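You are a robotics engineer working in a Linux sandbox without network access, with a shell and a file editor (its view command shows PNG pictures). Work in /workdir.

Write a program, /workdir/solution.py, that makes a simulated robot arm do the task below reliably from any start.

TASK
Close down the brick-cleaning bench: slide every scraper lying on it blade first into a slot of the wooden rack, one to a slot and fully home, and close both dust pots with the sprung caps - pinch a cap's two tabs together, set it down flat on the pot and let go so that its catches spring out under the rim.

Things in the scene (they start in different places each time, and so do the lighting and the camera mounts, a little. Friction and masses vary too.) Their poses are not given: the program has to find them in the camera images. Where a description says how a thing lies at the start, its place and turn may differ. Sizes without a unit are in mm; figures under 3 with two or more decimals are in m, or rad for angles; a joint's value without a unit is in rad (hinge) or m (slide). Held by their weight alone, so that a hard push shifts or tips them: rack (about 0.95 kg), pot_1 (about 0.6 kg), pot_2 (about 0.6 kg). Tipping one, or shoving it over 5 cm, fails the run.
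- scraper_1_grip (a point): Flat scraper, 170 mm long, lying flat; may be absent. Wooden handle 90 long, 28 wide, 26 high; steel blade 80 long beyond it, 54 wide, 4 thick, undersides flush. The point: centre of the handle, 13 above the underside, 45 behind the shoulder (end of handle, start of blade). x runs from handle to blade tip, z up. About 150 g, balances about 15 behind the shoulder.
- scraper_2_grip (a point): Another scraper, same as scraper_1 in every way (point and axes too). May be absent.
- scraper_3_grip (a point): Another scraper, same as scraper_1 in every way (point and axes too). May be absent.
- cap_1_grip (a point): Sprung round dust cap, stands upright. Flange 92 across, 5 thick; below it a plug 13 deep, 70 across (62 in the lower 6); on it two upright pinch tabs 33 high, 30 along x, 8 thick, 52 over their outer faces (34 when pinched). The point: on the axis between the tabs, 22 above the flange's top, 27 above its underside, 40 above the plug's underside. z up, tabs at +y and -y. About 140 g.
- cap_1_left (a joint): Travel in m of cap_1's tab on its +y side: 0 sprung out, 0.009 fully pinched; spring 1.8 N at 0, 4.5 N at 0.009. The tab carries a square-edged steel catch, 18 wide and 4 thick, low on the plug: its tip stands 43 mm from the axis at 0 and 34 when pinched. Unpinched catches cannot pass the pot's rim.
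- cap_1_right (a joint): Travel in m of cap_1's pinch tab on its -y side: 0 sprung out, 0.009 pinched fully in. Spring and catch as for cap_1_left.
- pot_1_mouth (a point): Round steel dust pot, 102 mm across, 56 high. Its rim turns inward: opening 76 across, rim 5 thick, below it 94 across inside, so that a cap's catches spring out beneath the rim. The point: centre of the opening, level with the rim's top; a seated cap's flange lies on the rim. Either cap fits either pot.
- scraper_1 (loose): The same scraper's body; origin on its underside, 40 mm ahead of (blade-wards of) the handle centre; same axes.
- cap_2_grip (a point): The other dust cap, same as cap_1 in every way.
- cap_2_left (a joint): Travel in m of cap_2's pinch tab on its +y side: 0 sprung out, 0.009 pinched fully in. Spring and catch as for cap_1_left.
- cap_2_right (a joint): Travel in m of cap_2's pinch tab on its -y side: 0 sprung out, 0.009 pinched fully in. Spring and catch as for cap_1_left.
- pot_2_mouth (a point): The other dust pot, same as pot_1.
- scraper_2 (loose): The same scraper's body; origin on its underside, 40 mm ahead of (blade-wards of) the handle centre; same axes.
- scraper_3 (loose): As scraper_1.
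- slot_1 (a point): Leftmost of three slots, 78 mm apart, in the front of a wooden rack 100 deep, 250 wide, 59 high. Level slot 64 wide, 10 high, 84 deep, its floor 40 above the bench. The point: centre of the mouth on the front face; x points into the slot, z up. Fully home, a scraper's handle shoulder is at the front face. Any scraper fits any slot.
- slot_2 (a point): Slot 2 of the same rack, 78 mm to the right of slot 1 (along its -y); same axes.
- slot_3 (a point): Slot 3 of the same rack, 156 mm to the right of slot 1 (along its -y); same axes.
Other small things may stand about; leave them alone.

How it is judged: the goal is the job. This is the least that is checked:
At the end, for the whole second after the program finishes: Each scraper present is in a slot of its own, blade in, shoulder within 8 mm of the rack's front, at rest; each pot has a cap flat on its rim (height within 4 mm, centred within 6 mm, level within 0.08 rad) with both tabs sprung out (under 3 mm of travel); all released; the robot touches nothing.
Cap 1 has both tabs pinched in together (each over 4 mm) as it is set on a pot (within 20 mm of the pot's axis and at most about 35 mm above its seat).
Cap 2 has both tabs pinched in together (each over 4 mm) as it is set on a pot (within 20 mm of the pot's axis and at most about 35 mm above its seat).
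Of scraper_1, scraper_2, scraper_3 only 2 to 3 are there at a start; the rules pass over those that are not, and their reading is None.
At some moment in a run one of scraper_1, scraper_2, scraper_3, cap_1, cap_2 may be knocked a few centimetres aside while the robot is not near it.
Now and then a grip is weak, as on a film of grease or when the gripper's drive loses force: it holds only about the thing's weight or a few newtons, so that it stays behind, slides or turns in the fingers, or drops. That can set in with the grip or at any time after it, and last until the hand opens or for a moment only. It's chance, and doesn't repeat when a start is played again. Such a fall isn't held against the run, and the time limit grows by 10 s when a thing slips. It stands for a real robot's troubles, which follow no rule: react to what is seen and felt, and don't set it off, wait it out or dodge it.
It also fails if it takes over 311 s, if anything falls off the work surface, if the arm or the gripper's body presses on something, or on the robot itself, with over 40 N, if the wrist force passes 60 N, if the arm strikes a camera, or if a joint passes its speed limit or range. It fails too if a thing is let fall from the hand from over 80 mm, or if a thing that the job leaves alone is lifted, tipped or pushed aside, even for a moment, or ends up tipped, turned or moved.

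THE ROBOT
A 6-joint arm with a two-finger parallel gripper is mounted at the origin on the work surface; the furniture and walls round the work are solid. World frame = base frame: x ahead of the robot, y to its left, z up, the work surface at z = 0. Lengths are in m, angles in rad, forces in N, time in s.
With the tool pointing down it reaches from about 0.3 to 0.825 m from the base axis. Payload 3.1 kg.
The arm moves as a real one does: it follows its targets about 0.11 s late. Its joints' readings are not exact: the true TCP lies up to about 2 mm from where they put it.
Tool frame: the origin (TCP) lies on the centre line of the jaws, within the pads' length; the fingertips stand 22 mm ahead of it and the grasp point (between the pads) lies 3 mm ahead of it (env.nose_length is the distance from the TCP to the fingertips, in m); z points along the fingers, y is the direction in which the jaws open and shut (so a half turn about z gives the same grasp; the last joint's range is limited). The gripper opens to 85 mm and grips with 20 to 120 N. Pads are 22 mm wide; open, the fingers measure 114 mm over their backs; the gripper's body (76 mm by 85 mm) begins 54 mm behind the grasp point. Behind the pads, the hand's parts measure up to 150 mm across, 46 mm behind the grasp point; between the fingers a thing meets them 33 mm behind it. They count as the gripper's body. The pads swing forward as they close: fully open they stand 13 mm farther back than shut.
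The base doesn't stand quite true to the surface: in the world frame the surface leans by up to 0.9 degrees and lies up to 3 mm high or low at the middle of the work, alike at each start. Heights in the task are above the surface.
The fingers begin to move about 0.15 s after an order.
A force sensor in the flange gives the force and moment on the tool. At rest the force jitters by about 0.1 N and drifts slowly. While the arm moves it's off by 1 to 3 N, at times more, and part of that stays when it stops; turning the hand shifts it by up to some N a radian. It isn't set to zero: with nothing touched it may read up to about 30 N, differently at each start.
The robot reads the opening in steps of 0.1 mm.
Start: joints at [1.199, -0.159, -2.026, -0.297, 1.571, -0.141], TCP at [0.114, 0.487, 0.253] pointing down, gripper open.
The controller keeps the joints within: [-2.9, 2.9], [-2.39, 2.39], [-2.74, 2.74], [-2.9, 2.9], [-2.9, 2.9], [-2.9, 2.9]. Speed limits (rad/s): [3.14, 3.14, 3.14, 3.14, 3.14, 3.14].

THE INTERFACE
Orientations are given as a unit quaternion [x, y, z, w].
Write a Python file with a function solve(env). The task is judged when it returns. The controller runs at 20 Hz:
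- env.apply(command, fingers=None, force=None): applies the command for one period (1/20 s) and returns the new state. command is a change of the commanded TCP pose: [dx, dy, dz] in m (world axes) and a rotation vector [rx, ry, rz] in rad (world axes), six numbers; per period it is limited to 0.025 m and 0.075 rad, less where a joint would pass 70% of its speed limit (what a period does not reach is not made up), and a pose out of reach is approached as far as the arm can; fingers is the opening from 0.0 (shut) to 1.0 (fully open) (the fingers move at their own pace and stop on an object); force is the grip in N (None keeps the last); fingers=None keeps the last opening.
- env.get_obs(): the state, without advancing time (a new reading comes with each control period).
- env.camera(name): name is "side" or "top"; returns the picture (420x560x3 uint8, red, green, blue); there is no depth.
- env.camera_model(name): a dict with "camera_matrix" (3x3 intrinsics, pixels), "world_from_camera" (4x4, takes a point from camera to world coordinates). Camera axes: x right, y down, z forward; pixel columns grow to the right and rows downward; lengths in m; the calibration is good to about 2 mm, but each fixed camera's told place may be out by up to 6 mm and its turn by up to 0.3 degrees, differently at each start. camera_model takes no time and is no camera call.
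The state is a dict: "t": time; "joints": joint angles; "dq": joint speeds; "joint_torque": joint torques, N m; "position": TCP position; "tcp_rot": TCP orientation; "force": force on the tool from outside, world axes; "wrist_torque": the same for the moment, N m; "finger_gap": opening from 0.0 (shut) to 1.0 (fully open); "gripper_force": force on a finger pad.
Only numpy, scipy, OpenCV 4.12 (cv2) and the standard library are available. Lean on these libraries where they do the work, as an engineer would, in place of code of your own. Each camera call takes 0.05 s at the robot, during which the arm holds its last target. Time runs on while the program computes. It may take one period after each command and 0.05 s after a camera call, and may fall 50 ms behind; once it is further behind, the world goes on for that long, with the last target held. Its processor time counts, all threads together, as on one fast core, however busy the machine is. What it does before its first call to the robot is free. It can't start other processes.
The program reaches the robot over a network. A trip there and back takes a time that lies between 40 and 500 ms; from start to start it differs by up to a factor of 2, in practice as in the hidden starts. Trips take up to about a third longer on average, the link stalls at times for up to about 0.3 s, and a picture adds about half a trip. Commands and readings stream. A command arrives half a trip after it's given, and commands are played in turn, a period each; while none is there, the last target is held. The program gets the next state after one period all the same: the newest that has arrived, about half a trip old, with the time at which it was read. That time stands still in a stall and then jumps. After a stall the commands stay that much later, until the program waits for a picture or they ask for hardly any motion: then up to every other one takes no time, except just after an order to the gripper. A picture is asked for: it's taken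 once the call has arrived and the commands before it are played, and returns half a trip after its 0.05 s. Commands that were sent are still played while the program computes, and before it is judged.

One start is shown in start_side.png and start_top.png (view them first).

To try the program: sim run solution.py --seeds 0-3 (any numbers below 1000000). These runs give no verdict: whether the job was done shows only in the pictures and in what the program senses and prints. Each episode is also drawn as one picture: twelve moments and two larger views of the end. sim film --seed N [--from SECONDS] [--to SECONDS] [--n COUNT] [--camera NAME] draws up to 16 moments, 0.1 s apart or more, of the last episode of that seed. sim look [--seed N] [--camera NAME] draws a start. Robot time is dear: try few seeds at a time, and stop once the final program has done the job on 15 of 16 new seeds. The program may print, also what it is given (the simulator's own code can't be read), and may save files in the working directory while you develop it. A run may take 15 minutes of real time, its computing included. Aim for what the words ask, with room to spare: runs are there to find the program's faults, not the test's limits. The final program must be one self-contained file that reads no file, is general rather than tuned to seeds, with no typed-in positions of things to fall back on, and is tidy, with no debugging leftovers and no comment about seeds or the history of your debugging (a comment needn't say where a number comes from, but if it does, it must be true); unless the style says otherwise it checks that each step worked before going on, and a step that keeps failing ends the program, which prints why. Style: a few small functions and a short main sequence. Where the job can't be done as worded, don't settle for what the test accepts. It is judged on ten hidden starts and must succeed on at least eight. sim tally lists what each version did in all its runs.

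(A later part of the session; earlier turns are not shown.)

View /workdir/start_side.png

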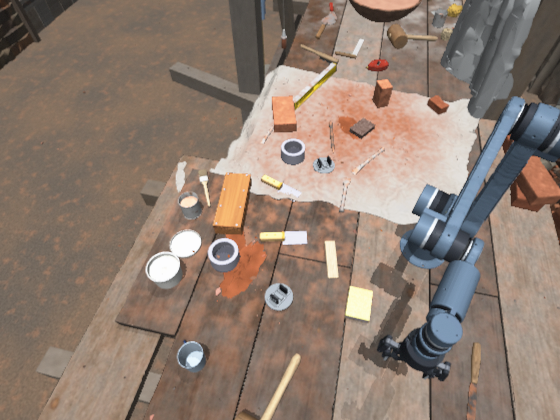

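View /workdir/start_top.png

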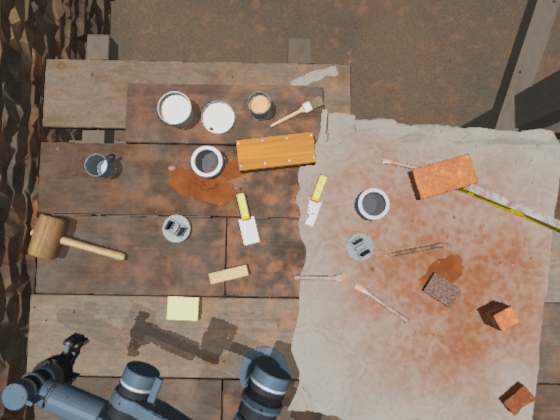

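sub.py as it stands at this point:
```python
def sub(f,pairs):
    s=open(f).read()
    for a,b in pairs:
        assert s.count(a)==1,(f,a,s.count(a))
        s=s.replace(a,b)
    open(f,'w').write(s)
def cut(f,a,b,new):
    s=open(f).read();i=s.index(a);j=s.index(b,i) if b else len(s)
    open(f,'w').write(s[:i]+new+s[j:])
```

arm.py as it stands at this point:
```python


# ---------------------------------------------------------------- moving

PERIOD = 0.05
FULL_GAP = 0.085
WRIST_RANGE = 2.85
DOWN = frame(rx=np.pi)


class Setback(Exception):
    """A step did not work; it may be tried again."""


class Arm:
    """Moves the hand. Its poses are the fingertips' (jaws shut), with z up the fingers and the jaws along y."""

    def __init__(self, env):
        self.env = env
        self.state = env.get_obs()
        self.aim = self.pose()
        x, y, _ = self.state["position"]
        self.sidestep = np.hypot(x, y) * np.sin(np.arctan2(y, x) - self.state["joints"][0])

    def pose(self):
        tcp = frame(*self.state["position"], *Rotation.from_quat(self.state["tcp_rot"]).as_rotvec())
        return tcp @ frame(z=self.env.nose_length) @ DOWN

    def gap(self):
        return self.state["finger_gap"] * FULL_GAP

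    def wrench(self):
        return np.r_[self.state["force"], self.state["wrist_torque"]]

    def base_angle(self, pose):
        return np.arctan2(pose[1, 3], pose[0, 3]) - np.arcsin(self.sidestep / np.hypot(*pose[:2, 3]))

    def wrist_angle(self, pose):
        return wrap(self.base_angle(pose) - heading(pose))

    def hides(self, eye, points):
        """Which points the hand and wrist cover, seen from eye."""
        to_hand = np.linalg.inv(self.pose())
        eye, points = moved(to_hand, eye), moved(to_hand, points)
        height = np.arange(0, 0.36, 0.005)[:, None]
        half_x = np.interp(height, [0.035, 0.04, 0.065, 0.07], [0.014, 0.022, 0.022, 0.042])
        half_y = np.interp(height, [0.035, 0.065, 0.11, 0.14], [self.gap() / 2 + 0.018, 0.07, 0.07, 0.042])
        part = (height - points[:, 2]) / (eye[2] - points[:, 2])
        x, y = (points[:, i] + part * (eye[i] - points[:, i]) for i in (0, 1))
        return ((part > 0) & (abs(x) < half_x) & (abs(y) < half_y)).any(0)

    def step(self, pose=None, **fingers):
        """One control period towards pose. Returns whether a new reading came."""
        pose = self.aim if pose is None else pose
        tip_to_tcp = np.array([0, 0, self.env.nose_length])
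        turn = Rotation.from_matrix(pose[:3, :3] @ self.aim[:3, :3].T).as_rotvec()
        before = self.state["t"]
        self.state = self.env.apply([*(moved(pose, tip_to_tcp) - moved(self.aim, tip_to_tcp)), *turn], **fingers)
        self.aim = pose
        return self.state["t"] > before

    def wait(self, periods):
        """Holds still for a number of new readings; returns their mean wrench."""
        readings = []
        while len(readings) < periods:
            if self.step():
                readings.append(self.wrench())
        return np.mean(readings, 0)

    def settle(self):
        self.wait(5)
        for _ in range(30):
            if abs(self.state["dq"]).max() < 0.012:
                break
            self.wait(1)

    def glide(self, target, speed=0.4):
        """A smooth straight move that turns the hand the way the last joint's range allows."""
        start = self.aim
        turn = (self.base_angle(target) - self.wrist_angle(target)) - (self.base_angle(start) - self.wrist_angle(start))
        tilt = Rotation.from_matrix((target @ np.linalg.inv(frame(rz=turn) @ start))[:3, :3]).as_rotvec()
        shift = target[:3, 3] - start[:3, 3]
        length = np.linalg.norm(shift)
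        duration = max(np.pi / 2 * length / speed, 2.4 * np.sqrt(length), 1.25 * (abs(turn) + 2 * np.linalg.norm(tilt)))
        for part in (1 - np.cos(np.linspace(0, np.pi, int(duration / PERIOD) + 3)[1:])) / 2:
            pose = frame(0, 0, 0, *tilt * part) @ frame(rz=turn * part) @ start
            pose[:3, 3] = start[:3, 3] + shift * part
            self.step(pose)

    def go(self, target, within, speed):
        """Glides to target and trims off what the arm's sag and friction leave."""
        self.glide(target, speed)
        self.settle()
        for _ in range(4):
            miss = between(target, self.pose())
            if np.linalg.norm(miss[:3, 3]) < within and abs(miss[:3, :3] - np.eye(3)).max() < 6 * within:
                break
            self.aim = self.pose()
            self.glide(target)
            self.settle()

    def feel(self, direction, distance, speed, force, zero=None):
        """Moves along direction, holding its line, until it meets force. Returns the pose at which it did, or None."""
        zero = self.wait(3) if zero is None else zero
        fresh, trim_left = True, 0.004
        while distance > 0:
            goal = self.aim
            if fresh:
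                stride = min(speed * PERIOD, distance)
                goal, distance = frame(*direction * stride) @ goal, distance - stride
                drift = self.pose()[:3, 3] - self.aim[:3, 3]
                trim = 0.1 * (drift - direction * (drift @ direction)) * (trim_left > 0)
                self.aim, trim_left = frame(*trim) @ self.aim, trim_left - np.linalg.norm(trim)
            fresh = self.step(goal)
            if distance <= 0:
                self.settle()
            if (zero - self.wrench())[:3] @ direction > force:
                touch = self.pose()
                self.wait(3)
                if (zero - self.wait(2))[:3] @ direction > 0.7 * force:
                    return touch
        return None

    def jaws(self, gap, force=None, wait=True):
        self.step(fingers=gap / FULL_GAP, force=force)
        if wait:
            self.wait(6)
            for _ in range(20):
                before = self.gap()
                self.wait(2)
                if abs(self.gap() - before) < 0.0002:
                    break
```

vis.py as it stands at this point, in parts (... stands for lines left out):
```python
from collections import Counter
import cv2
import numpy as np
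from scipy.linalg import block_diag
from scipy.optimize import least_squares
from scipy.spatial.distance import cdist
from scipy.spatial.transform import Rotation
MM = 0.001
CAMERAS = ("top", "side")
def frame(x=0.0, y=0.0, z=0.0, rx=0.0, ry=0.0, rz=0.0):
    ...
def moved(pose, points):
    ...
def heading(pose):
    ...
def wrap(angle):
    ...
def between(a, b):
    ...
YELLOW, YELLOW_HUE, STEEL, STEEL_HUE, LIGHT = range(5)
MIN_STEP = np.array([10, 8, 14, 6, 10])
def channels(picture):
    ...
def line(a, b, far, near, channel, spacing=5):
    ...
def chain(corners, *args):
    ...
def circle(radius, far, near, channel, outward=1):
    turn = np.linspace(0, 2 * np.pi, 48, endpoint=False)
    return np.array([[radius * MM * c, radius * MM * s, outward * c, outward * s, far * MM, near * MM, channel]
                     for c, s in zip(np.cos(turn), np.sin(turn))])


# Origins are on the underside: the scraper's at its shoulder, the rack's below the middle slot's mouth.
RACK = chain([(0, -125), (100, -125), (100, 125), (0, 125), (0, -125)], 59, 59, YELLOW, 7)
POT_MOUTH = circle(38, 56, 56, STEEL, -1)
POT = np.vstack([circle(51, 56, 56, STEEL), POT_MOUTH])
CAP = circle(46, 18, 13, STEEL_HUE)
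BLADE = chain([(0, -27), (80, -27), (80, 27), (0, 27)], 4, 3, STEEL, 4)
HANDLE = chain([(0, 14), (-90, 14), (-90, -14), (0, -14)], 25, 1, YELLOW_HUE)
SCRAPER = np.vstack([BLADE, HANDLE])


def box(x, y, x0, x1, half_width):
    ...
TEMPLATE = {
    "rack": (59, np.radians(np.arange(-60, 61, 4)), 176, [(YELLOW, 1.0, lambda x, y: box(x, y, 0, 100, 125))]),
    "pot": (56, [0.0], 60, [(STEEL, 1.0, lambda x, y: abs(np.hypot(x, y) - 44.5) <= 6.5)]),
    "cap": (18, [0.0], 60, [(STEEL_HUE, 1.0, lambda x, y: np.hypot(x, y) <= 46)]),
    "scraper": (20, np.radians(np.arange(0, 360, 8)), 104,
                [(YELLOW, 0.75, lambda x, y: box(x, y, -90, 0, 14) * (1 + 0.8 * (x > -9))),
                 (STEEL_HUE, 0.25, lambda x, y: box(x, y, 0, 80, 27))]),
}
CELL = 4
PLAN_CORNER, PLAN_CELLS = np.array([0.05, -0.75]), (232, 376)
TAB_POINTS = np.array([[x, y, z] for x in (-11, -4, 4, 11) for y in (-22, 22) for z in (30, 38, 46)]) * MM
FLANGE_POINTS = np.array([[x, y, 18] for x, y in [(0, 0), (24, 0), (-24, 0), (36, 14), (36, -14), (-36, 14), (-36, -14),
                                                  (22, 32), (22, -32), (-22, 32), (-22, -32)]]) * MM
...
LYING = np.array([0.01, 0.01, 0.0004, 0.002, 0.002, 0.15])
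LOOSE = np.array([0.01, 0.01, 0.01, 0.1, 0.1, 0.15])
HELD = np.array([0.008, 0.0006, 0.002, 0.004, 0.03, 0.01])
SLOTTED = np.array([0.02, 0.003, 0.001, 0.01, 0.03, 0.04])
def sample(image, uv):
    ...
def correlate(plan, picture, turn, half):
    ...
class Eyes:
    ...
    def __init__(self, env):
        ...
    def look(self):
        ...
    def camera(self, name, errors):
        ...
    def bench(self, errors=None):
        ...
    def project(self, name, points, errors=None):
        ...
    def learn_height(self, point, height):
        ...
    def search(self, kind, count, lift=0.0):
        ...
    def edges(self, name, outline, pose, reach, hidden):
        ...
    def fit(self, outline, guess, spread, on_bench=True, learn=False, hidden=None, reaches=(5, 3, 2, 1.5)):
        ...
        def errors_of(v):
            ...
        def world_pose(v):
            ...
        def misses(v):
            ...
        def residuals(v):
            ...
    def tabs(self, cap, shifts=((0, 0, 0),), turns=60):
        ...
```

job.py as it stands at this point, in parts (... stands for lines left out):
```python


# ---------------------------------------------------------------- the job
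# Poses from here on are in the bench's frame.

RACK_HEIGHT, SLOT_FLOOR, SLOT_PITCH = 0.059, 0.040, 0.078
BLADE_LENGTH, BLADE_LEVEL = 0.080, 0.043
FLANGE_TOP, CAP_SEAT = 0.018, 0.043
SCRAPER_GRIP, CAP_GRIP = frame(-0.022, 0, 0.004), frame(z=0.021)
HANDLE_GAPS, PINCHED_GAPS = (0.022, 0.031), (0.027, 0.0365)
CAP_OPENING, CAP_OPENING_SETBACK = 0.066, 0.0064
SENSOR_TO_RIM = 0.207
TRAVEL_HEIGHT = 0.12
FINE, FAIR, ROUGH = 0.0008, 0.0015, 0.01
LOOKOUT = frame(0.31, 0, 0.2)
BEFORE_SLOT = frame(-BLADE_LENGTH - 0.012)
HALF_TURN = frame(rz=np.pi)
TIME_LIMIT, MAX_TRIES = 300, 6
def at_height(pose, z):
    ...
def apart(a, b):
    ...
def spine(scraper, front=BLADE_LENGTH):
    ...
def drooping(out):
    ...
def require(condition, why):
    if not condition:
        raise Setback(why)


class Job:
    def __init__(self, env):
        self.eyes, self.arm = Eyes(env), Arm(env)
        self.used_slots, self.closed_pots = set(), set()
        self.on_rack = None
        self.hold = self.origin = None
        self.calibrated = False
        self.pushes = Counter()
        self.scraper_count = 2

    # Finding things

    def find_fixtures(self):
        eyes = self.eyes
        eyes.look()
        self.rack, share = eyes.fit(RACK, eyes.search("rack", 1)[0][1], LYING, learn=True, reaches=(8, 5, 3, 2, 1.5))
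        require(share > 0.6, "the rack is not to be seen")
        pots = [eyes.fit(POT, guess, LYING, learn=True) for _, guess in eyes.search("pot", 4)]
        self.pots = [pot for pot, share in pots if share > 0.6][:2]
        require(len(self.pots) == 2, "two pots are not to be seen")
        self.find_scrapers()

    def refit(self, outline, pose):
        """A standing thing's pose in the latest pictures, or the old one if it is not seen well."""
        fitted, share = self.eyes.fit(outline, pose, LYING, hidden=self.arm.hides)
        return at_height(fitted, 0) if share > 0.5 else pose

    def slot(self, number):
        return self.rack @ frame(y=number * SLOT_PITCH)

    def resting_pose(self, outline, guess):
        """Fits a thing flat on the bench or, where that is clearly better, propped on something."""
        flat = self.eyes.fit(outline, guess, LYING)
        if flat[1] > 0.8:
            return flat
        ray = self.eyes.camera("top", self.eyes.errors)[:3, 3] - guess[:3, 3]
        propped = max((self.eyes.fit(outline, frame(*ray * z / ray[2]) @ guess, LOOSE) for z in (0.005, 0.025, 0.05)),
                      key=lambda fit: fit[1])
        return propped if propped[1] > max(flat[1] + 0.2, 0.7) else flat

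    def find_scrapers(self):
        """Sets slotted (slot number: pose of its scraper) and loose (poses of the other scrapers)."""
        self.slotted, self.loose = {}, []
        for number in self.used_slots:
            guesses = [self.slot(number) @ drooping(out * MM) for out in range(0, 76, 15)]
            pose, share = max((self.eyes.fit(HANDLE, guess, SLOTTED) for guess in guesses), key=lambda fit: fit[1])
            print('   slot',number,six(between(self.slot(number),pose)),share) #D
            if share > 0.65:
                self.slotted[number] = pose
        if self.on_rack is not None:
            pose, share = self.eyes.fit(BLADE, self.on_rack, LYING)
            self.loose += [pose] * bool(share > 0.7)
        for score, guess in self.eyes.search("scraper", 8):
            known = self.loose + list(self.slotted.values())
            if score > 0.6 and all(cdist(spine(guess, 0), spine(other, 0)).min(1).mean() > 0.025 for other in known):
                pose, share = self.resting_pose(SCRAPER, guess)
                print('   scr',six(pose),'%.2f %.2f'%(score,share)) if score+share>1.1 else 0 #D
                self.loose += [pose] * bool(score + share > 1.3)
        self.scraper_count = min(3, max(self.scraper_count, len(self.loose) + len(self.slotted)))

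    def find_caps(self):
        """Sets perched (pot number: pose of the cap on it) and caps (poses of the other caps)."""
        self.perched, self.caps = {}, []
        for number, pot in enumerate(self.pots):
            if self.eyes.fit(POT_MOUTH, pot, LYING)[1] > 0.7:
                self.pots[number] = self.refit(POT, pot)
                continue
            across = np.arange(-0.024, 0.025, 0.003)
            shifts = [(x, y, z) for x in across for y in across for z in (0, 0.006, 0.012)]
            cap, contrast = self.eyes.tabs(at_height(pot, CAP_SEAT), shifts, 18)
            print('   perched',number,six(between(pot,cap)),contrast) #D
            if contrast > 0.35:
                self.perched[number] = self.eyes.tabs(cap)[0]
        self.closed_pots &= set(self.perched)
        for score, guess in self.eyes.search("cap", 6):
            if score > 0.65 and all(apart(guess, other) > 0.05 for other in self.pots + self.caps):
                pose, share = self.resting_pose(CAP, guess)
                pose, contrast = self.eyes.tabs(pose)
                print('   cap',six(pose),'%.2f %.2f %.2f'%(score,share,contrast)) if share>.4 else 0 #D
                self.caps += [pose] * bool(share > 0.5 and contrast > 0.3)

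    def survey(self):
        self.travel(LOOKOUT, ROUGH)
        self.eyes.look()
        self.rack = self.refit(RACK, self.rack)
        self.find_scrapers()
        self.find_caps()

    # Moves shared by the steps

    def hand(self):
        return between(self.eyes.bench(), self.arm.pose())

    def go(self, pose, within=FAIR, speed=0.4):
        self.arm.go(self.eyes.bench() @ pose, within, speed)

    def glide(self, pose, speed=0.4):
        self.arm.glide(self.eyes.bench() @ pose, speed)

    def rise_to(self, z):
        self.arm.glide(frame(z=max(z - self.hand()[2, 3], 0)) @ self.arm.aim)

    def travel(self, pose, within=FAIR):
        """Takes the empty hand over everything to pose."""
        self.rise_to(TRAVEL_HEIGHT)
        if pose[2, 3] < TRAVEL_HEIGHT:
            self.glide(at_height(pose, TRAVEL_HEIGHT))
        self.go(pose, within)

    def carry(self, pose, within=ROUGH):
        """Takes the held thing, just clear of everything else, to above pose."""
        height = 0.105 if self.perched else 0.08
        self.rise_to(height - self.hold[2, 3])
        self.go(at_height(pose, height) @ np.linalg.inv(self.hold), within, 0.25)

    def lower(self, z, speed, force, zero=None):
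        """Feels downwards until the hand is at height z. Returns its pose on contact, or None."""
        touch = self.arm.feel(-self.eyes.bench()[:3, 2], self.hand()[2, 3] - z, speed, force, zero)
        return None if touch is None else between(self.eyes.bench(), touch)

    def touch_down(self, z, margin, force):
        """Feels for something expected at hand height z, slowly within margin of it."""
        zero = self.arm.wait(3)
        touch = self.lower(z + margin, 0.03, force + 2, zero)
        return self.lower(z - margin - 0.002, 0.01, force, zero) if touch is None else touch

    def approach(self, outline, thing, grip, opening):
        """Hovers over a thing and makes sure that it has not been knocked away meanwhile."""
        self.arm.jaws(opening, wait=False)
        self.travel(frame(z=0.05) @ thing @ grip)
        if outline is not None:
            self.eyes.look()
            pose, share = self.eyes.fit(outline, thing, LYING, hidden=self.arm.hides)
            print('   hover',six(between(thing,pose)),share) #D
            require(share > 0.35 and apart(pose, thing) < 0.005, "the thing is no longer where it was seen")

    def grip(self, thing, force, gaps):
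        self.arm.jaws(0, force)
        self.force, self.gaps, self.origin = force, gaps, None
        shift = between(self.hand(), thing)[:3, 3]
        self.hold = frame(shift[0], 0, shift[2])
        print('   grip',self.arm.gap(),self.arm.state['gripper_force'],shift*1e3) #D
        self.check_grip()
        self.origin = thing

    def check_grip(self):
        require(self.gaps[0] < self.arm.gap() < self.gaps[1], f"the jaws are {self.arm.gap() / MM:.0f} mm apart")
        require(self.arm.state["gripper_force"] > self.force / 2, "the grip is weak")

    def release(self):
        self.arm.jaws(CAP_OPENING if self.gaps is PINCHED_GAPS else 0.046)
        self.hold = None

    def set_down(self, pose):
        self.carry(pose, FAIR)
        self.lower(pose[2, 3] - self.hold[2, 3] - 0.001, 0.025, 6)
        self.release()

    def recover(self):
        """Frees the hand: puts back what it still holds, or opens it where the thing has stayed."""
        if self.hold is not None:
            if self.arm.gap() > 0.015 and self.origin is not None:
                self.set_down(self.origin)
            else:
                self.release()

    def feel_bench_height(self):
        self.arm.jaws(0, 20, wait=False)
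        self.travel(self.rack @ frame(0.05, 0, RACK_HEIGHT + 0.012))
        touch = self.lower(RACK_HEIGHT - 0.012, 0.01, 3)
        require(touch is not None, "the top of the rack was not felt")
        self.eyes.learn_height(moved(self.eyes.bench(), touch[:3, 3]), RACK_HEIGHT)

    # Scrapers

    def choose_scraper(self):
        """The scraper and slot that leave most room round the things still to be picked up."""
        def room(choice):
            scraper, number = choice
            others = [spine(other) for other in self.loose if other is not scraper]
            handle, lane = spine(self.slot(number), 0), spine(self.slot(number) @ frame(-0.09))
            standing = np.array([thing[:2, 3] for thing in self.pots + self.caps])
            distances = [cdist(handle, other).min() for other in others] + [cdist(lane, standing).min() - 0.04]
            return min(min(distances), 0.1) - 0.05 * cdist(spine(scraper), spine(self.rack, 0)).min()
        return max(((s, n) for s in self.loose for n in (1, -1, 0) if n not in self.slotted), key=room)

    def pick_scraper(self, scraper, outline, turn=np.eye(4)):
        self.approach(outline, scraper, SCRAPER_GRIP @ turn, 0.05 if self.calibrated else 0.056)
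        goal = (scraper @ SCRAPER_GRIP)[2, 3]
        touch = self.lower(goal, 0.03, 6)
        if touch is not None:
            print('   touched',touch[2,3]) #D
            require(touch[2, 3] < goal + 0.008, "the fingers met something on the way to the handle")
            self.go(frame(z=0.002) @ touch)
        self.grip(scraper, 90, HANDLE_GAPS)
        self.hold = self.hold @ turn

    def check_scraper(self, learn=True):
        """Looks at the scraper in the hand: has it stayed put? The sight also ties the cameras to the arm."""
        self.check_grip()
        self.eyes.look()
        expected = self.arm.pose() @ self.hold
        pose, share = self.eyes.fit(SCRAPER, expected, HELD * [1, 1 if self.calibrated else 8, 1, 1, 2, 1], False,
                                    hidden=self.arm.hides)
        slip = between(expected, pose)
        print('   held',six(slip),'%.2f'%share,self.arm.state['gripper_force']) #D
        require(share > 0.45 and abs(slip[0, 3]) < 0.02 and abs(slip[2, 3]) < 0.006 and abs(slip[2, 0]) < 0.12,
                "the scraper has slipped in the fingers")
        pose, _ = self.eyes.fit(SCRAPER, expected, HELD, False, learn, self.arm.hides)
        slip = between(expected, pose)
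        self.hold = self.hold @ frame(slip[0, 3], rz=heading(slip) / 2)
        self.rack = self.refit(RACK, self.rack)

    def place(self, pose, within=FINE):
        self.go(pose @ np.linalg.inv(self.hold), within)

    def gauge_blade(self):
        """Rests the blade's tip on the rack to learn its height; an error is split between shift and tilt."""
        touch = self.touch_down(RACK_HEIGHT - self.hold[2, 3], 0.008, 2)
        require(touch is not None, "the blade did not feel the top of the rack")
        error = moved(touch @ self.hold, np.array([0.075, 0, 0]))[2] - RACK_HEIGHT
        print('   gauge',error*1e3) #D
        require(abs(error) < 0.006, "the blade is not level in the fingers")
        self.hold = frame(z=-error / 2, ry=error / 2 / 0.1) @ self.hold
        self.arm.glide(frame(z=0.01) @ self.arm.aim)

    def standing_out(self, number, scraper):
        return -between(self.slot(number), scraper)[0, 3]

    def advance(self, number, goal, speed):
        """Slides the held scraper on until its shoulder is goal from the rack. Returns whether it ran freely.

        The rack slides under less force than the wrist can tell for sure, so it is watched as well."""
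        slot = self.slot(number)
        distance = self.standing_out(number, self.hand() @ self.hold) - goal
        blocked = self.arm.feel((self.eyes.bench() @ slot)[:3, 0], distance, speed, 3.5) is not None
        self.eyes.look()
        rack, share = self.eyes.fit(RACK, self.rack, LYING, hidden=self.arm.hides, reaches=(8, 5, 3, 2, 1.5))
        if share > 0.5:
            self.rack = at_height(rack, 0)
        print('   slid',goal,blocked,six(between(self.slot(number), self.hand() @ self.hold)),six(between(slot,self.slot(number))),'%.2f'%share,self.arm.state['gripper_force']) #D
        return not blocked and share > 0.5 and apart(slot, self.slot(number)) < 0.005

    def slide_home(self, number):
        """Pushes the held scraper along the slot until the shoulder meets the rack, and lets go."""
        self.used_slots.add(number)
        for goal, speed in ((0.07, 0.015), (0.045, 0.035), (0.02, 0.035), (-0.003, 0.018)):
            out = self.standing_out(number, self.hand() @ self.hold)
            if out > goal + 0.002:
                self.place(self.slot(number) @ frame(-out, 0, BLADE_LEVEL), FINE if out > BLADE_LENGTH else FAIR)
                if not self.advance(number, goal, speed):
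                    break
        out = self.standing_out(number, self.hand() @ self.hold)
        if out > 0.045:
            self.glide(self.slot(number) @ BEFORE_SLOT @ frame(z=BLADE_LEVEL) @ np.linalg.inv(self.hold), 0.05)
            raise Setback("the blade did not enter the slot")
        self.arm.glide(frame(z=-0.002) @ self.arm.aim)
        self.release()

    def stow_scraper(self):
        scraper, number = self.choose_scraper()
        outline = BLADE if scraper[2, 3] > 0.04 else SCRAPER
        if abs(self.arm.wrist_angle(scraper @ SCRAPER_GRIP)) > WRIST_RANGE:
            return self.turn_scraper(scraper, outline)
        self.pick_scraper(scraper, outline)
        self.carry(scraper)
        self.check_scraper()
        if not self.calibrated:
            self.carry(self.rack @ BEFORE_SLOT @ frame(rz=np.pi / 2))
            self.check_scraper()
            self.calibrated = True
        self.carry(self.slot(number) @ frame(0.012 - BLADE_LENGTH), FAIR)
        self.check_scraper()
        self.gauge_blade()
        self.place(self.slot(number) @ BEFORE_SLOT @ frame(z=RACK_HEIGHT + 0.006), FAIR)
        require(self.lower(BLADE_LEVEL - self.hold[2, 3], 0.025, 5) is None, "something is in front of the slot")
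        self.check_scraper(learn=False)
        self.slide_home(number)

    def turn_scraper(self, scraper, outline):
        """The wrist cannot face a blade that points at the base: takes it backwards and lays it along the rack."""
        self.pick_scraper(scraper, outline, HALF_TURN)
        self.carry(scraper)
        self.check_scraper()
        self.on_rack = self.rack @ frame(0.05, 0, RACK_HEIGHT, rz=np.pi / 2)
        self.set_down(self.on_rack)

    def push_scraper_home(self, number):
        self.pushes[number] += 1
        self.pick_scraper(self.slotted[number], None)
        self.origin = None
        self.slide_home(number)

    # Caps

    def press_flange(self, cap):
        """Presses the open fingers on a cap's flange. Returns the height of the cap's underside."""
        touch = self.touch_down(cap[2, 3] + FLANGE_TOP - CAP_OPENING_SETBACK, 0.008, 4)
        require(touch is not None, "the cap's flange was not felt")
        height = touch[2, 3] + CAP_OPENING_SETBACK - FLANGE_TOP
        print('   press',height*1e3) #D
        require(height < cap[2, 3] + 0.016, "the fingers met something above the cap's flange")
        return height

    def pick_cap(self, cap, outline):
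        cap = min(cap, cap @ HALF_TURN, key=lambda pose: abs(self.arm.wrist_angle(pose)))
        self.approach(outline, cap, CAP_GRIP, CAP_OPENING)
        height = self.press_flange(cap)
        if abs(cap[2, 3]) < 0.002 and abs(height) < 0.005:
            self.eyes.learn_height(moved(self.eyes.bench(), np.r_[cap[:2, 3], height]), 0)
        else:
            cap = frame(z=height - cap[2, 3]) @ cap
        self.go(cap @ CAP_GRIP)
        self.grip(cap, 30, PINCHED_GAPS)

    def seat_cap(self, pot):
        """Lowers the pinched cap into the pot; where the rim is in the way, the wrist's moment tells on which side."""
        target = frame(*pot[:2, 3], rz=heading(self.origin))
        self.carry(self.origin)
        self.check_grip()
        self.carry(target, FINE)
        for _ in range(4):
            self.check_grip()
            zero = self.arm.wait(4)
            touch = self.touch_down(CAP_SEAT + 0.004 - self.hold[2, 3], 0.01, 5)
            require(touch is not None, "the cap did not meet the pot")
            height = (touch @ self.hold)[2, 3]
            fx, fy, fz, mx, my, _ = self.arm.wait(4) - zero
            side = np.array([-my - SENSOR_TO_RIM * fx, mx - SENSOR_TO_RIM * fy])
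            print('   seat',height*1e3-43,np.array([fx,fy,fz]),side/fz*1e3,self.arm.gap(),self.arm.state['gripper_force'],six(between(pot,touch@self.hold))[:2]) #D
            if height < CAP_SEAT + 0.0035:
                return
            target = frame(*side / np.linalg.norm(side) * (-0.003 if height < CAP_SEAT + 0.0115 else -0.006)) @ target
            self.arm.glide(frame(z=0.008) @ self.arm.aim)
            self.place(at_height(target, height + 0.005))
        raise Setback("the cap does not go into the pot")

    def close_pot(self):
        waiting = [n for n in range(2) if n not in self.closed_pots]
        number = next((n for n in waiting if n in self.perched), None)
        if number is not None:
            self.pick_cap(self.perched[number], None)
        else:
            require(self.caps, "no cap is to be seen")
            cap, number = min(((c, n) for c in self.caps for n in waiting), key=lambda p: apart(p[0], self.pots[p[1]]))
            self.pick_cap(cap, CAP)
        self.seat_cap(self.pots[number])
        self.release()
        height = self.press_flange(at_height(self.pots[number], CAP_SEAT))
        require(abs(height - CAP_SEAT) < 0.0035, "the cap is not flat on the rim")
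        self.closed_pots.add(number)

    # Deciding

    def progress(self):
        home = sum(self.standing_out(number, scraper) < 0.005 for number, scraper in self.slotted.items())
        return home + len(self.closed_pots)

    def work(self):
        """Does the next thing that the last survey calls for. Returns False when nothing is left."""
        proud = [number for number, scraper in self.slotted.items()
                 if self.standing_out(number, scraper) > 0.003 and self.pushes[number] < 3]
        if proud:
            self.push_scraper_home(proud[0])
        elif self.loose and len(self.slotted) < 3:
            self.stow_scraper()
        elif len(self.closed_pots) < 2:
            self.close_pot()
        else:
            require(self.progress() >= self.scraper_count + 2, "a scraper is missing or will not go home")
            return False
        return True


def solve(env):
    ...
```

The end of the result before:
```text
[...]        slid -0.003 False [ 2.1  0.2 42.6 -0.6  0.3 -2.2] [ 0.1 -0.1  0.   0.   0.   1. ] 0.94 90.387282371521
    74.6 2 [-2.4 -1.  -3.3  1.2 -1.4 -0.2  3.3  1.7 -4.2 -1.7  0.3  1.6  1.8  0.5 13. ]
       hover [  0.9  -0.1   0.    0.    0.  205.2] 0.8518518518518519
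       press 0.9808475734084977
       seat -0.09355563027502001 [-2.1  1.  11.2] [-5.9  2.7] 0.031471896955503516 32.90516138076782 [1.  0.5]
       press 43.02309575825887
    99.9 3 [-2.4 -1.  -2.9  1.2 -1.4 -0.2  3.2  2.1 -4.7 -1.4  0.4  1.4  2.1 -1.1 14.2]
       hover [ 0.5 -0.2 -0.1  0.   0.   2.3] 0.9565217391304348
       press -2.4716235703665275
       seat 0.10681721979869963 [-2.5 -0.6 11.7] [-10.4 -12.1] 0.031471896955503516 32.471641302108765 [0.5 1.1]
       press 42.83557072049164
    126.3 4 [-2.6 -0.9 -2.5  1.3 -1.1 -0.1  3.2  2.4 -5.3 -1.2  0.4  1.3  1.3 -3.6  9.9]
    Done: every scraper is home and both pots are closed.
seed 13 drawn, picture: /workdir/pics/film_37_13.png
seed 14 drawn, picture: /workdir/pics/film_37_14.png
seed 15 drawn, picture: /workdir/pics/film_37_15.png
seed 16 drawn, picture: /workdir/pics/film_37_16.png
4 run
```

```bash
cd /workdir; python3 - <<'E'
from sub import *
cut('arm.py','    def hides','    def step','''    def hides(self, eye, points):
        """Which points the hand and the forearm cover, seen from eye."""
        def sight_lines(pose, heights):
            start, ends = moved(np.linalg.inv(pose), eye), moved(np.linalg.inv(pose), points)
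            part = (heights - ends[:, 2]) / (start[2] - ends[:, 2])
            return [ends[:, i] + part * (start[i] - ends[:, i]) for i in (0, 1)] + [part > 0]

        hand = self.pose()
        heights = np.arange(0, 0.36, 0.005)[:, None]
        x, y, in_front = sight_lines(hand, heights)
        half_x = np.interp(heights, [0.035, 0.04, 0.065, 0.07], [0.014, 0.022, 0.022, 0.042])
        half_y = np.interp(heights, [0.035, 0.065, 0.11, 0.14], [self.gap() / 2 + 0.018, 0.07, 0.07, 0.042])
        by_hand = in_front & (abs(x) < half_x) & (abs(y) < half_y)
        x, y, _ = sight_lines(frame(*hand[:3, 3], rz=self.base_angle(hand)), np.array([[0.26], [0.29], [0.32]]))
        by_forearm = (x < 0) & (y < 0.045) & (y > np.where(x < -0.16, -0.13, -0.045))
        return by_hand.any(0) | by_forearm.any(0)

''')
sub('vis.py',[("POT_MOUTH = circle(38, 56, 56, STEEL, -1)\nPOT = np.vstack([circle(51, 56, 56, STEEL), POT_MOUTH])","POT_EDGE, POT_MOUTH = circle(51, 56, 56, STEEL), circle(38, 56, 56, STEEL, -1)\nPOT = np.vstack([POT_EDGE, POT_MOUTH])")])
sub('job.py',[
("        self.pushes = Counter()\n","        self.pushes = Counter()\n        self.alarms = set()\n        self.lookouts = [LOOKOUT, at_height(self.arm.pose(), LOOKOUT[2, 3])]\n"),
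("self.travel(LOOKOUT, ROUGH)","self.travel(self.lookouts[0], ROUGH)"),
("        self.on_rack = None\n","        self.on_rack = self.cap_place = None\n"),
('''    # Moves shared''','''    def require_found(self, found, why):
        """If something cannot be found, the next survey is made with the arm somewhere else."""
        if not found:
            self.lookouts.reverse()
            raise Setback(why)

    def require_unmoved(self, unmoved, why):
        """A view past the arm can mislead, so the same alarm is not heeded twice running."""
        if not unmoved and why not in self.alarms:
            self.alarms.add(why)
            raise Setback(why)

    # Moves shared'''),
('''            across = np''','''            pot = self.pots[number] = self.refit(POT_EDGE, pot)
            across = np'''),
("require(share > 0.35 and apart(pose, thing) < 0.005, \"the thing is no longer where it was seen\")","self.require_unmoved(share > 0.4 and apart(pose, thing) < 0.005, \"the thing is no longer where it was\")"),
('''        require(share > 0.45 and abs(slip[0, 3]) < 0.02 and abs(slip[2, 3]) < 0.006 and abs(slip[2, 0]) < 0.12,
                "the scraper has slipped in the fingers")
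        pose, _ = self.eyes.fit(SCRAPER, expected, HELD, False, learn, self.arm.hides)
        slip = between(expected, pose)
        self.hold = self.hold @ frame(slip[0, 3], rz=heading(slip) / 2)
''','''        steady = share > 0.4 and abs(slip[0, 3]) < 0.02 and abs(slip[2, 3]) < 0.006 and abs(slip[2, 0]) < 0.12
        self.require_unmoved(steady, "the scraper has slipped in the fingers")
        if steady:
            slip = between(expected, self.eyes.fit(SCRAPER, expected, HELD, False, learn, self.arm.hides)[0])
            self.hold = self.hold @ frame(slip[0, 3], rz=heading(slip) / 2)
'''),
('''            require(self.progress() >= self.scraper_count + 2, "a scraper is missing or will not go home")
            return False
''','''            self.require_found(self.progress() >= self.scraper_count + 2, "a scraper is missing or will not go home")
            return False
        self.alarms.clear()
'''),
("CAP_SEAT + 0.0035:","CAP_SEAT + SEATED_WITHIN:"),
("FLANGE_TOP, CAP_SEAT = 0.018, 0.043","FLANGE_TOP, CAP_SEAT, SEATED_WITHIN = 0.018, 0.043, 0.003"),
('''        target = frame(*pot[:2, 3], rz=heading(self.origin))
        self.carry(self.origin)
''','''        target = frame(*pot[:2, 3], rz=heading(self.hand()))
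        self.carry(self.hand() @ self.hold)
'''),
])
cut('job.py','    def pick_cap','    def seat_cap','''    def find_flange(self, cap, outline):
        """Brings the open hand down on a cap. Returns the cap's pose with the height that was felt."""
        cap = min(cap, cap @ HALF_TURN, key=lambda pose: abs(self.arm.wrist_angle(pose)))
        self.approach(outline, cap, CAP_GRIP, CAP_OPENING)
        height = self.press_flange(cap)
        if abs(cap[2, 3]) < 0.002 and abs(height) < 0.007:
            self.eyes.learn_height(moved(self.eyes.bench(), np.r_[cap[:2, 3], height]), 0)
            self.cap_place = cap
            return cap
        return frame(z=height - cap[2, 3]) @ cap

''')
cut('job.py','    def close_pot','    # Deciding','''    def choose_cap(self):
        """A cap left on an open pot comes first, then the nearest pair of cap and pot."""
        waiting = [number for number in range(2) if number not in self.closed_pots]
        for number in waiting:
            if number in self.perched:
                return self.perched[number], number
        self.require_found(self.caps, "no cap is to be seen")
        return min(((cap, number) for cap in self.caps for number in waiting),
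                   key=lambda pair: apart(pair[0], self.pots[pair[1]]))

    def close_pot(self):
        cap, number = self.choose_cap()
        cap = self.find_flange(cap, None if number in self.perched else CAP)
        height = cap[2, 3]
        if number not in self.perched or abs(height - CAP_SEAT) > SEATED_WITHIN:
            self.go(cap @ CAP_GRIP)
            self.grip(cap, 30, PINCHED_GAPS)
            self.origin = self.cap_place
            self.seat_cap(self.pots[number])
            self.release()
            height = self.press_flange(at_height(self.pots[number], CAP_SEAT))
        require(abs(height - CAP_SEAT) <= SEATED_WITHIN, "the cap is not flat on the rim")
        self.closed_pots.add(number)

''')
E
cat > rec.py <<'E'

import pickle,time
_l=Eyes.look;_i=Job.__init__;R=[]
def i(self,env):
    _i(self,env);self.eyes.job=self;self.eyes.tag=int(time.time()*1e3)
Job.__init__=i
def l(self):
    p={n:self.env.camera(n) for n in CAMERAS};self.images={n:channels(p[n]) for n in p}
    pickle.dump((p,self.models,self.errors,self.job.arm.state,self.job.arm.sidestep),open('data/L_%d_%03d.pkl'%(self.tag,self.job.arm.state['t']),'wb'))
Eyes.look=l
E
cat vis.py arm.py job.py dbg.py rec.py > dev.py; sim run dev.py --seeds 8,17,20,23 > r.txt;  grep -v '^       \(scr\|cap\|slot\|grip\|slid\) ' r.txt
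```

```text
seed 8: ran (174.06 s, 24.54 s of it while the program computed)
  peaks (forces smoothed over 0.04 s; joint_speed as a share of its limit): {'wrist_N': 11.49, 'joint_speed': 0.51}
  printed:
    13.5 0 [ 2.1 -0.1 -4.1  0.4  2.1 -0.4 -0.3  1.1 -2.6 -1.2 -1.4  1.2  1.2 -2.9  8.3]
       hover [ -0.2   0.8   0.    0.2   0.  -31.8] 0.9733333333333334
       held [-0.9  4.5  0.4 -0.2 -1.  -0.8] 0.61 89.28175806999207
    31.2 0 [ 0.4 -0.1 -4.   0.4  0.8 -0.4 -0.7  2.9 -3.7 -2.1 -1.8  1.5  1.1 -1.2  8.1]
       hover [ 0.   0.1 -0.  -0.1  0.1 -2.3] 1.0
       held [-0.  -0.9  0.2 -0.5  2.6  0.4] 0.88 88.57744574546814
       held [-0.3  1.  -0.1 -0.3 12.2 -0.5] 1.00 88.53321433067322
       held [  2.5  -0.1   1.3  -0.2 -13.4  -0.3] 0.86 88.53096127510071
       gauge -0.19966489226711653
       held [ 0.3 -0.2  0.3 -0.4 -3.1 -3.6] 0.90 88.48215222358704
    61.6 1 [-0.2  0.1 -3.3  0.2  0.5 -0.7 -1.1  3.1 -2.  -2.4 -1.4  1.1  1.3  0.6  8.9]
       hover [-0.1 -0.7  0.1 -0.1 -0.  13.7] 0.8384615384615385
       held [ 0.4 -0.8  2.5 -0.  -8.  -6.7] 0.98 89.39996480941772
       held [  1.7  -0.3   1.4   0.  -22.7  -3.1] 0.86 89.17510271072388
       gauge -0.1652363573407395
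       held [  6.5   0.1   0.6   0.1 -20.7   1.8] 0.82 89.12489891052246
    90.5 1 [-0.7  0.2 -2.9  0.1 -0.  -0.3 -1.   2.9 -2.4 -3.3 -1.4  1.8  1.3  1.5  8.8]
       hover [  0.8  -0.3   0.    0.1   0.  191.7] 0.9387755102040817
       press 2.0227277602609393
       seat 7.21265513868569 [-2.2  1.5 10.3] [ 23.  -12.6] 0.031225058548009374 32.71883547306061 [ 0.7 -1. ]
       seat 0.3615588830780183 [-1.8  2.2 11.7] [ -4.8 -17. ] 0.031225058548009374 33.31725060939789 [-1.4  1.3]
       press 43.52855182122053
       perched 0 [  0.    3.   43.    0.    0.  134.4] 0.63357866
    116.2 2 [-0.7  0.2 -2.3  0.1 -0.  -0.2 -1.2  3.6 -3.1 -2.7 -1.3  1.6  2.  -1.1 12.7]
       hover [ 0.2  0.  -0.1 -0.   0.  -0.4] 0.9777777777777777
       press -1.6966959772581718
       seat 0.19131584835499638 [-1.8 -0.7  9.6] [ -6.5 -11.1] 0.03134847775175644 33.02917778491974 [0.4 1.2]
       press 42.92597717003493
       perched 0 [  0.    3.   43.    0.    0.  134.1] 0.63450783
       perched 1 [  -3.     0.    43.     0.     0.  1361.7] 0.6379969
    141.4 3 [-0.9  0.3 -2.   0.1  0.2 -0.1 -1.2  4.1 -3.8 -2.4 -1.2  1.4  1.3 -3.5 10. ]
    Setback at 141 s: a scraper is missing or will not go home.
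       perched 0 [  0.    3.   43.    0.    0.  135.6] 0.63732684
       perched 1 [  -3.     0.    43.     0.     0.  1361.3] 0.6381624
    146.3 3 [-0.9  0.3 -2.   0.1  0.2 -0.1 -1.2  4.1 -3.8 -2.4 -1.2  1.4  1.3 -3.5 10. ]
    Setback at 146 s: a scraper is missing or will not go home.
       perched 0 [  0.   3.  43.   0.   0. 134.] 0.6351912
       perched 1 [  -3.     0.    43.     0.     0.  1363.5] 0.63648945
    151.2 3 [-0.9  0.3 -2.   0.1  0.2 -0.1 -1.2  4.1 -3.8 -2.4 -1.2  1.4  1.3 -3.5 10. ]
    Setback at 151 s: a scraper is missing or will not go home.
       perched 0 [ -0.    3.   43.    0.    0.  135.8] 0.6357665
       perched 1 [  -3.     0.    43.     0.     0.  1363.3] 0.6397052
    155.9 3 [-0.9  0.3 -2.   0.1  0.2 -0.1 -1.2  4.1 -3.8 -2.4 -1.2  1.4  1.3 -3.5 10. ]
    Setback at 156 s: a scraper is missing or will not go home.
       perched 0 [  0.    3.   43.    0.    0.  136.4] 0.6363356
       perched 1 [  -3.    -0.    43.     0.     0.  1366.3] 0.6375296
    160.8 3 [-0.9  0.3 -2.   0.1  0.2 -0.1 -1.2  4.1 -3.8 -2.4 -1.2  1.4  1.3 -3.5 10. ]
    Setback at 161 s: a scraper is missing or will not go home.
       perched 0 [  0.    3.   43.    0.    0.  135.7] 0.6362761
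       perched 1 [  -3.     0.    43.     0.     0.  1370.3] 0.64004314
    165.7 3 [-0.9  0.3 -2.   0.1  0.2 -0.1 -1.2  4.1 -3.8 -2.4 -1.2  1.4  1.3 -3.5 10. ]
    Setback at 166 s: a scraper is missing or will not go home.
       perched 0 [ -0.    3.   43.    0.    0.  135.4] 0.63547707
       perched 1 [  -3.     0.    43.     0.     0.  1373.3] 0.6394332
    170.7 3 [-0.9  0.3 -2.   0.1  0.2 -0.1 -1.2  4.1 -3.8 -2.4 -1.2  1.4  1.3 -3.5 10. ]
    Stopped: the same step keeps failing.
seed 17: ran (175.41 s, 12.68 s of it while the program computed)
  peaks (forces smoothed over 0.04 s; joint_speed as a share of its limit): {'wrist_N': 13.49, 'joint_speed': 0.52}
  printed:
    12.8 0 [ 1.5 -0.7 -5.   1.2  1.9 -0.8  0.3  1.4 -2.  -2.2 -0.4  1.3  1.1 -3.8  8. ]
       hover [ 0.1  0.1  0.   0.1  0.  -4.1] 0.8333333333333334
       held [ 0.  -1.9  1.2  0.1 48.2 -4.8] 0.87 89.26005721092224
       held [-0.9  1.1  0.  -0.1  2.1  2.3] 1.00 88.99937152862549
       held [-0.3 -0.2  0.9 -0.1 15.4 -0.3] 0.91 89.06797528266907
       gauge -0.34572973078144525
       held [ 0.2  0.2 -1.  -0.2  3.7  2.3] 0.99 89.06809329986572
    49.3 1 [ 0.9 -2.2 -3.9  2.2  1.4 -0.8 -1.3  1.8 -2.2 -2.5 -1.4  1.7  1.  -4.1  7.8]
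       hover [-0.2  0.2  0.   0.1 -0.  -2.5] 0.9857142857142858
       held [-0.7 -0.3 -0.6  0.5 43.4  1.2] 0.93 90.59579372406006
       held [-1.   0.  -0.3 -0.3  7.7 -0.1] 0.97 90.55306434631348
       gauge -0.4453876459921541
       held [ 0.1  0.1  0.2 -0.3 -2.1  1.4] 1.00 90.55042147636414
    84.9 2 [ 1.2 -2.1 -3.7  2.2  1.7 -1.3 -0.8  0.9 -1.6 -2.7 -1.6  1.1  1.  -4.1  8.1]
       hover [-0.2 -0.6  0.1  0.  -0.  14.5] 0.8943089430894309
       held [ 0.1 -0.4  2.1  0.2 -9.6 -0.9] 0.99 91.82260751724243
       held [ 0.6  0.3 -0.4 -0.3  6.1  3.4] 0.97 91.64951205253601
       gauge -0.2001518420753426
       held [ 0.2  0.2 -0.3 -0.3 -8.4  2. ] 0.96 91.61927103996277
    119.3 3 [ 1.4 -2.1 -3.3  2.1  1.6 -0.7 -0.6  0.4 -1.3 -3.2 -1.6  2.3  0.9 -3.5  7.8]
       hover [  1.3   0.3   0.1   0.   -0.1 -24.1] 0.9661016949152542
       press 0.4963353648542168
       seat 0.10913005387408958 [-3.7  1.8 11.9] [2.5 7.8] 0.03159531615925059 33.62361788749695 [1.2 0.9]
       press 42.976208721846305
       perched 1 [ -0.    3.   43.    0.    0.  402.8] 0.6220244
    145.4 4 [ 1.4 -2.2 -3.2  2.1  1.6 -0.7 -0.6  0.7 -1.5 -3.  -1.6  2.3  1.  -4.3  8.3]
       hover [ 0.5 -0.1 -0.1  0.  -0.   0. ] 1.0
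       press 0.21933533972501654
       seat 0.11934181598098093 [-2.1 -0.3  9.8] [-17.5 -13.9] 0.03159531615925059 33.100849986076355 [0.7 0.6]
       press 43.039838671996634
       perched 0 [  -3.    3.   43.    0.    0. 1448.] 0.6798957
       perched 1 [  0.    3.   43.    0.    0.  401.5] 0.6214455
    171.8 5 [ 1.4 -2.2 -3.2  2.1  1.6 -0.7 -0.6  0.6 -1.4 -3.  -1.6  2.3  1.1 -4.1  8.8]
    Done: every scraper is home and both pots are closed.
seed 20: ran (167.46 s, 24.01 s of it while the program computed)
  peaks (forces smoothed over 0.04 s; joint_speed as a share of its limit): {'wrist_N': 15.84, 'joint_speed': 0.45}
  printed:
    11.4 0 [-0.3 -2.  -1.9  1.1  0.3 -0.2  3.  -0.3 -0.3  0.4  1.5  0.9  0.9  1.2  3. ]
       hover [ 0.1 -2.8  0.1 -0.  -0.1 48.1] 0.8679245283018868
       held [  0.4  -6.8   1.1   0.  -25.   -1. ] 0.83 89.13456201553345
       held [-2.6 -3.5 -0.1 -0.1  3.6 -1.8] 0.82 89.12557482719421
       held [-0.7  0.1  0.  -0.4 12.9  2.5] 0.90 89.11826133728027
       gauge -1.2989965460153685
       held [ 0.5  0.1 -0.2 -0.4 16.6  2.6] 0.94 89.12556409835815
    50.2 1 [-3.6 -0.6 -1.2  0.2 -2.1 -0.2  3.6  2.6 -1.1 -1.6  1.7  1.1  1.1  5.   3. ]
       hover [  0.6  -0.5  -0.   -0.    0.  -14.9] 0.9885057471264368
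       held [ 0.3  0.4  0.2 -0.3 28.1 -9.7] 1.00 91.00817441940308
       held [ 0.2 -0.1  1.  -0.3 49.6  1.4] 0.84 90.91147184371948
       gauge 3.119625342680711
       held [3.6 0.1 2.4 0.1 9.3 6.2] 0.70 90.93926310539246
    82.2 1 [-3.9 -0.9 -0.   0.3 -1.9  0.9  3.9  2.1 -1.1 -2.   1.3  1.5  1.   4.   3.2]
       hover [  1.8  -0.5   0.    0.    0.1 -13.7] 0.75
       press 3.5822861117770013
       seat 0.5563804715258627 [-1.8  1.9 12.9] [-8.1  2.4] 0.031471896955503516 32.86863148212433 [ 0.8 -1. ]
       press 43.73982618433976
       perched 0 [  -0.    12.    43.     0.     0.  1569.3] 0.49109688
    106.7 2 [-3.7 -0.9  0.6  0.4 -2.   1.   3.2  2.9 -1.5 -1.1  1.8  1.   2.3  1.1 11.4]
       hover [-0.1 -0.1 -0.  -0.  -0.  -0. ] 1.0
       press -2.7632954104556373
       seat 0.15319318725356368 [-3.5 -0.7 12.2] [-16.9 -13.1] 0.03159531615925059 33.56745421886444 [ 1.2 -0.4]
       press 42.601945361790015
       perched 0 [    0.     12.     43.      0.      0.  -1569.7] 0.49239093
       perched 1 [   0.    0.   43.    0.    0. -666.] 0.6297162
    133.8 3 [-3.9 -0.9  1.3  0.4 -1.8  1.2  2.9  3.7 -2.2 -0.6  2.1  0.8  1.4 -2.9  8.8]
    Setback at 134 s: a scraper is missing or will not go home.
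       perched 0 [    0.      9.     43.      0.      0.  -1566.6] 0.4947218
       perched 1 [   0.    -0.    43.     0.     0.  -665.8] 0.6322358
    138.8 3 [-3.9 -0.9  1.3  0.4 -1.8  1.2  2.9  3.7 -2.2 -0.6  2.1  0.8  1.4 -2.9  8.8]
    Setback at 139 s: a scraper is missing or will not go home.
       perched 0 [    0.      9.     43.      0.      0.  -1567.1] 0.491774
       perched 1 [   0.     0.    43.     0.     0.  -660.1] 0.62954503
    143.9 3 [-3.9 -0.9  1.3  0.4 -1.8  1.2  2.9  3.7 -2.2 -0.6  2.1  0.8  1.4 -2.9  8.8]
    Setback at 144 s: a scraper is missing or will not go home.
       perched 0 [  -0.    12.    43.     0.     0.  1570.2] 0.49472308
       perched 1 [   0.     0.    43.     0.     0.  -662.3] 0.632856
    148.8 3 [-3.9 -0.9  1.3  0.4 -1.8  1.2  2.9  3.7 -2.2 -0.6  2.1  0.8  1.4 -2.9  8.8]
    Setback at 149 s: a scraper is missing or will not go home.
       perched 0 [    0.     12.     43.      0.      0.  -1568.9] 0.4935531
       perched 1 [   0.     0.    43.     0.     0.  -660.4] 0.6289563
    153.8 3 [-3.9 -0.9  1.3  0.4 -1.8  1.2  2.9  3.7 -2.2 -0.6  2.1  0.8  1.4 -2.9  8.8]
    Setback at 154 s: a scraper is missing or will not go home.
       perched 0 [    0.      9.     43.      0.      0.  -1563.3] 0.49594802
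       perched 1 [   0.     0.    43.     0.     0.  -664.3] 0.6319009
    158.8 3 [-3.9 -0.9  1.3  0.4 -1.8  1.2  2.9  3.7 -2.2 -0.6  2.1  0.8  1.4 -2.9  8.8]
    Setback at 159 s: a scraper is missing or will not go home.
       perched 0 [   0.    12.    43.     0.     0.  1570.4] 0.49442214
       perched 1 [   0.     0.    43.     0.     0.  -660.1] 0.6280478
    163.8 3 [-3.9 -0.9  1.3  0.4 -1.8  1.2  2.9  3.7 -2.2 -0.6  2.1  0.8  1.4 -2.9  8.8]
    Stopped: the same step keeps failing.
seed 23: ran (216.33 s, 16.92 s of it while the program computed)
  peaks (forces smoothed over 0.04 s; joint_speed as a share of its limit): {'wrist_N': 14.15, 'joint_speed': 0.44}
  printed:
    11.3 0 [-0.   0.5 -1.4 -0.1  0.4 -3.  -0.4 -2.1 -2.   0.6  0.   3.6  1.2 -2.5  9.6]
       hover [ 0.2  0.3 -0.1 -0.1  0.1 -1. ] 0.8936170212765957
       held [ 1.2 -3.1 -0.2 -0.3  8.4  1.1] 0.97 50.93200922012329
       held [ 0.9  0.2 -0.6 -0.2 19.7 -4.1] 0.98 50.91176211833954
       held [-0.3 -0.  -0.3 -0.2 29.9  0.6] 0.92 50.90913534164429
    Setback at 30 s: the blade did not feel the top of the rack.
    39.6 0 [-2.   0.3 -0.9 -0.2 -0.4 -3.  -0.5 -1.6 -2.4 -0.7 -0.4  3.7  1.6 -0.8 11.5]
       hover [ 0.   0.3 -0.1 -0.1  0.1  1.3] 0.9578947368421052
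    Setback at 49 s: the grip is weak.
    56.0 0 [-2.   0.3 -0.9 -0.2 -0.4 -3.  -0.5 -1.6 -2.4 -0.7 -0.4  3.7  1.6 -0.8 11.5]
       hover [-0.1  0.3 -0.1 -0.1  0.1  0.6] 0.9157894736842105
    Setback at 65 s: the jaws are 0 mm apart.
    67.5 0 [-2.   0.3 -0.9 -0.2 -0.4 -3.  -0.5 -1.6 -2.4 -0.7 -0.4  3.7  1.6 -0.8 11.5]
       hover [ 0.1  0.1 -0.1 -0.1  0.1  3.2] 0.968421052631579
       held [ 1.4  0.   0.1 -0.3  1.1  1.6] 0.95 91.58096194267273
       held [ 0.1 -0.1 -0.4 -0.2 16.7 -2. ] 0.94 91.57143831253052
       gauge -0.03381508816083928
       held [-0.  -0.  -0.6 -0.3 12.2 -0.2] 1.00 91.59804224967957
    97.2 1 [-2.3  0.2 -0.5 -0.2 -0.4 -2.9 -0.3 -1.9 -2.6 -0.9 -0.5  3.8  1.7 -1.3 11.6]
       hover [  0.2   0.7   0.    0.1   0.  -16.3] 0.9864864864864865
       held [-0.4 -0.5 -0.5  0.5 -3.2 -6.4] 1.00 90.85676908493042
       held [ 0.9  0.3 -1.2 -0.4 39.9  4.5] 0.94 90.8949887752533
       gauge 0.8147832520764773
       held [-0.   0.1 -0.2 -0.3 11.3  3. ] 0.97 90.81220149993896
    131.0 2 [-2.1  0.4 -1.2 -0.3 -0.2 -2.8  0.1 -1.9 -2.7 -0.8 -0.5  4.1  1.7 -0.9 11.7]
       hover [-0.6 -1.5 -0.   0.1  0.1 37.5] 0.8914728682170543
       held [-0.9 -0.2  1.7  0.1 32.  -0. ] 0.91 89.78551268577576
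       held [ 2.3 -0.  -0.9 -0.2 11.1 -0.4] 0.91 89.76592183113098
       gauge -1.2587997454134512
       held [-0.7 -0.  -0.4 -0.2  5.5  0.6] 1.00 89.72939014434814
    163.7 3 [-2.2  0.4 -1.1 -0.4 -0.3 -2.6  0.4 -2.5 -2.3 -1.4 -0.6  5.   1.7 -0.1 11.9]
       hover [ 0.1  0.4  0.   0.1 -0.  28.1] 0.94
       press 1.135189064597246
       seat -0.06464237366304104 [-2.5  0.8 10. ] [6.  6.6] 0.03134847775175644 33.08681666851044 [-0.  -1.3]
       press 43.01605097462202
       perched 1 [   0.    -3.    43.     0.     0.  -166.9] 0.6398686
    186.8 4 [-2.2  0.3 -0.8 -0.4 -0.3 -2.6  0.4 -2.1 -2.7 -1.  -0.6  4.9  2.1 -1.9 12.9]
       hover [-0.3  0.5 -0.  -0.   0.  -1.2] 0.85
       press -1.8696711412367686
       seat -0.13587124020915553 [-3.3 -1.6 12. ] [ -8.9 -18. ] 0.03159531615925059 32.72658705711365 [0.6 1. ]
       press 42.4994887782207
       perched 0 [   0.    -3.    43.     0.     0.  -205.6] 0.70391667
       perched 1 [  -0.    -3.    43.     0.     0.  -165.4] 0.6422174
    212.9 5 [-2.5  0.4 -0.5 -0.3 -0.  -2.6  0.5 -1.9 -3.1 -0.9 -0.6  4.8  1.4 -3.2  8.6]
    Done: every scraper is home and both pots are closed.
seed 8 drawn, picture: /workdir/pics/film_41_8.png
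seed 17 drawn, picture: /workdir/pics/film_41_17.png
seed 20 drawn, picture: /workdir/pics/film_41_20.png
seed 23 drawn, picture: /workdir/pics/film_41_23.png
4 run
```

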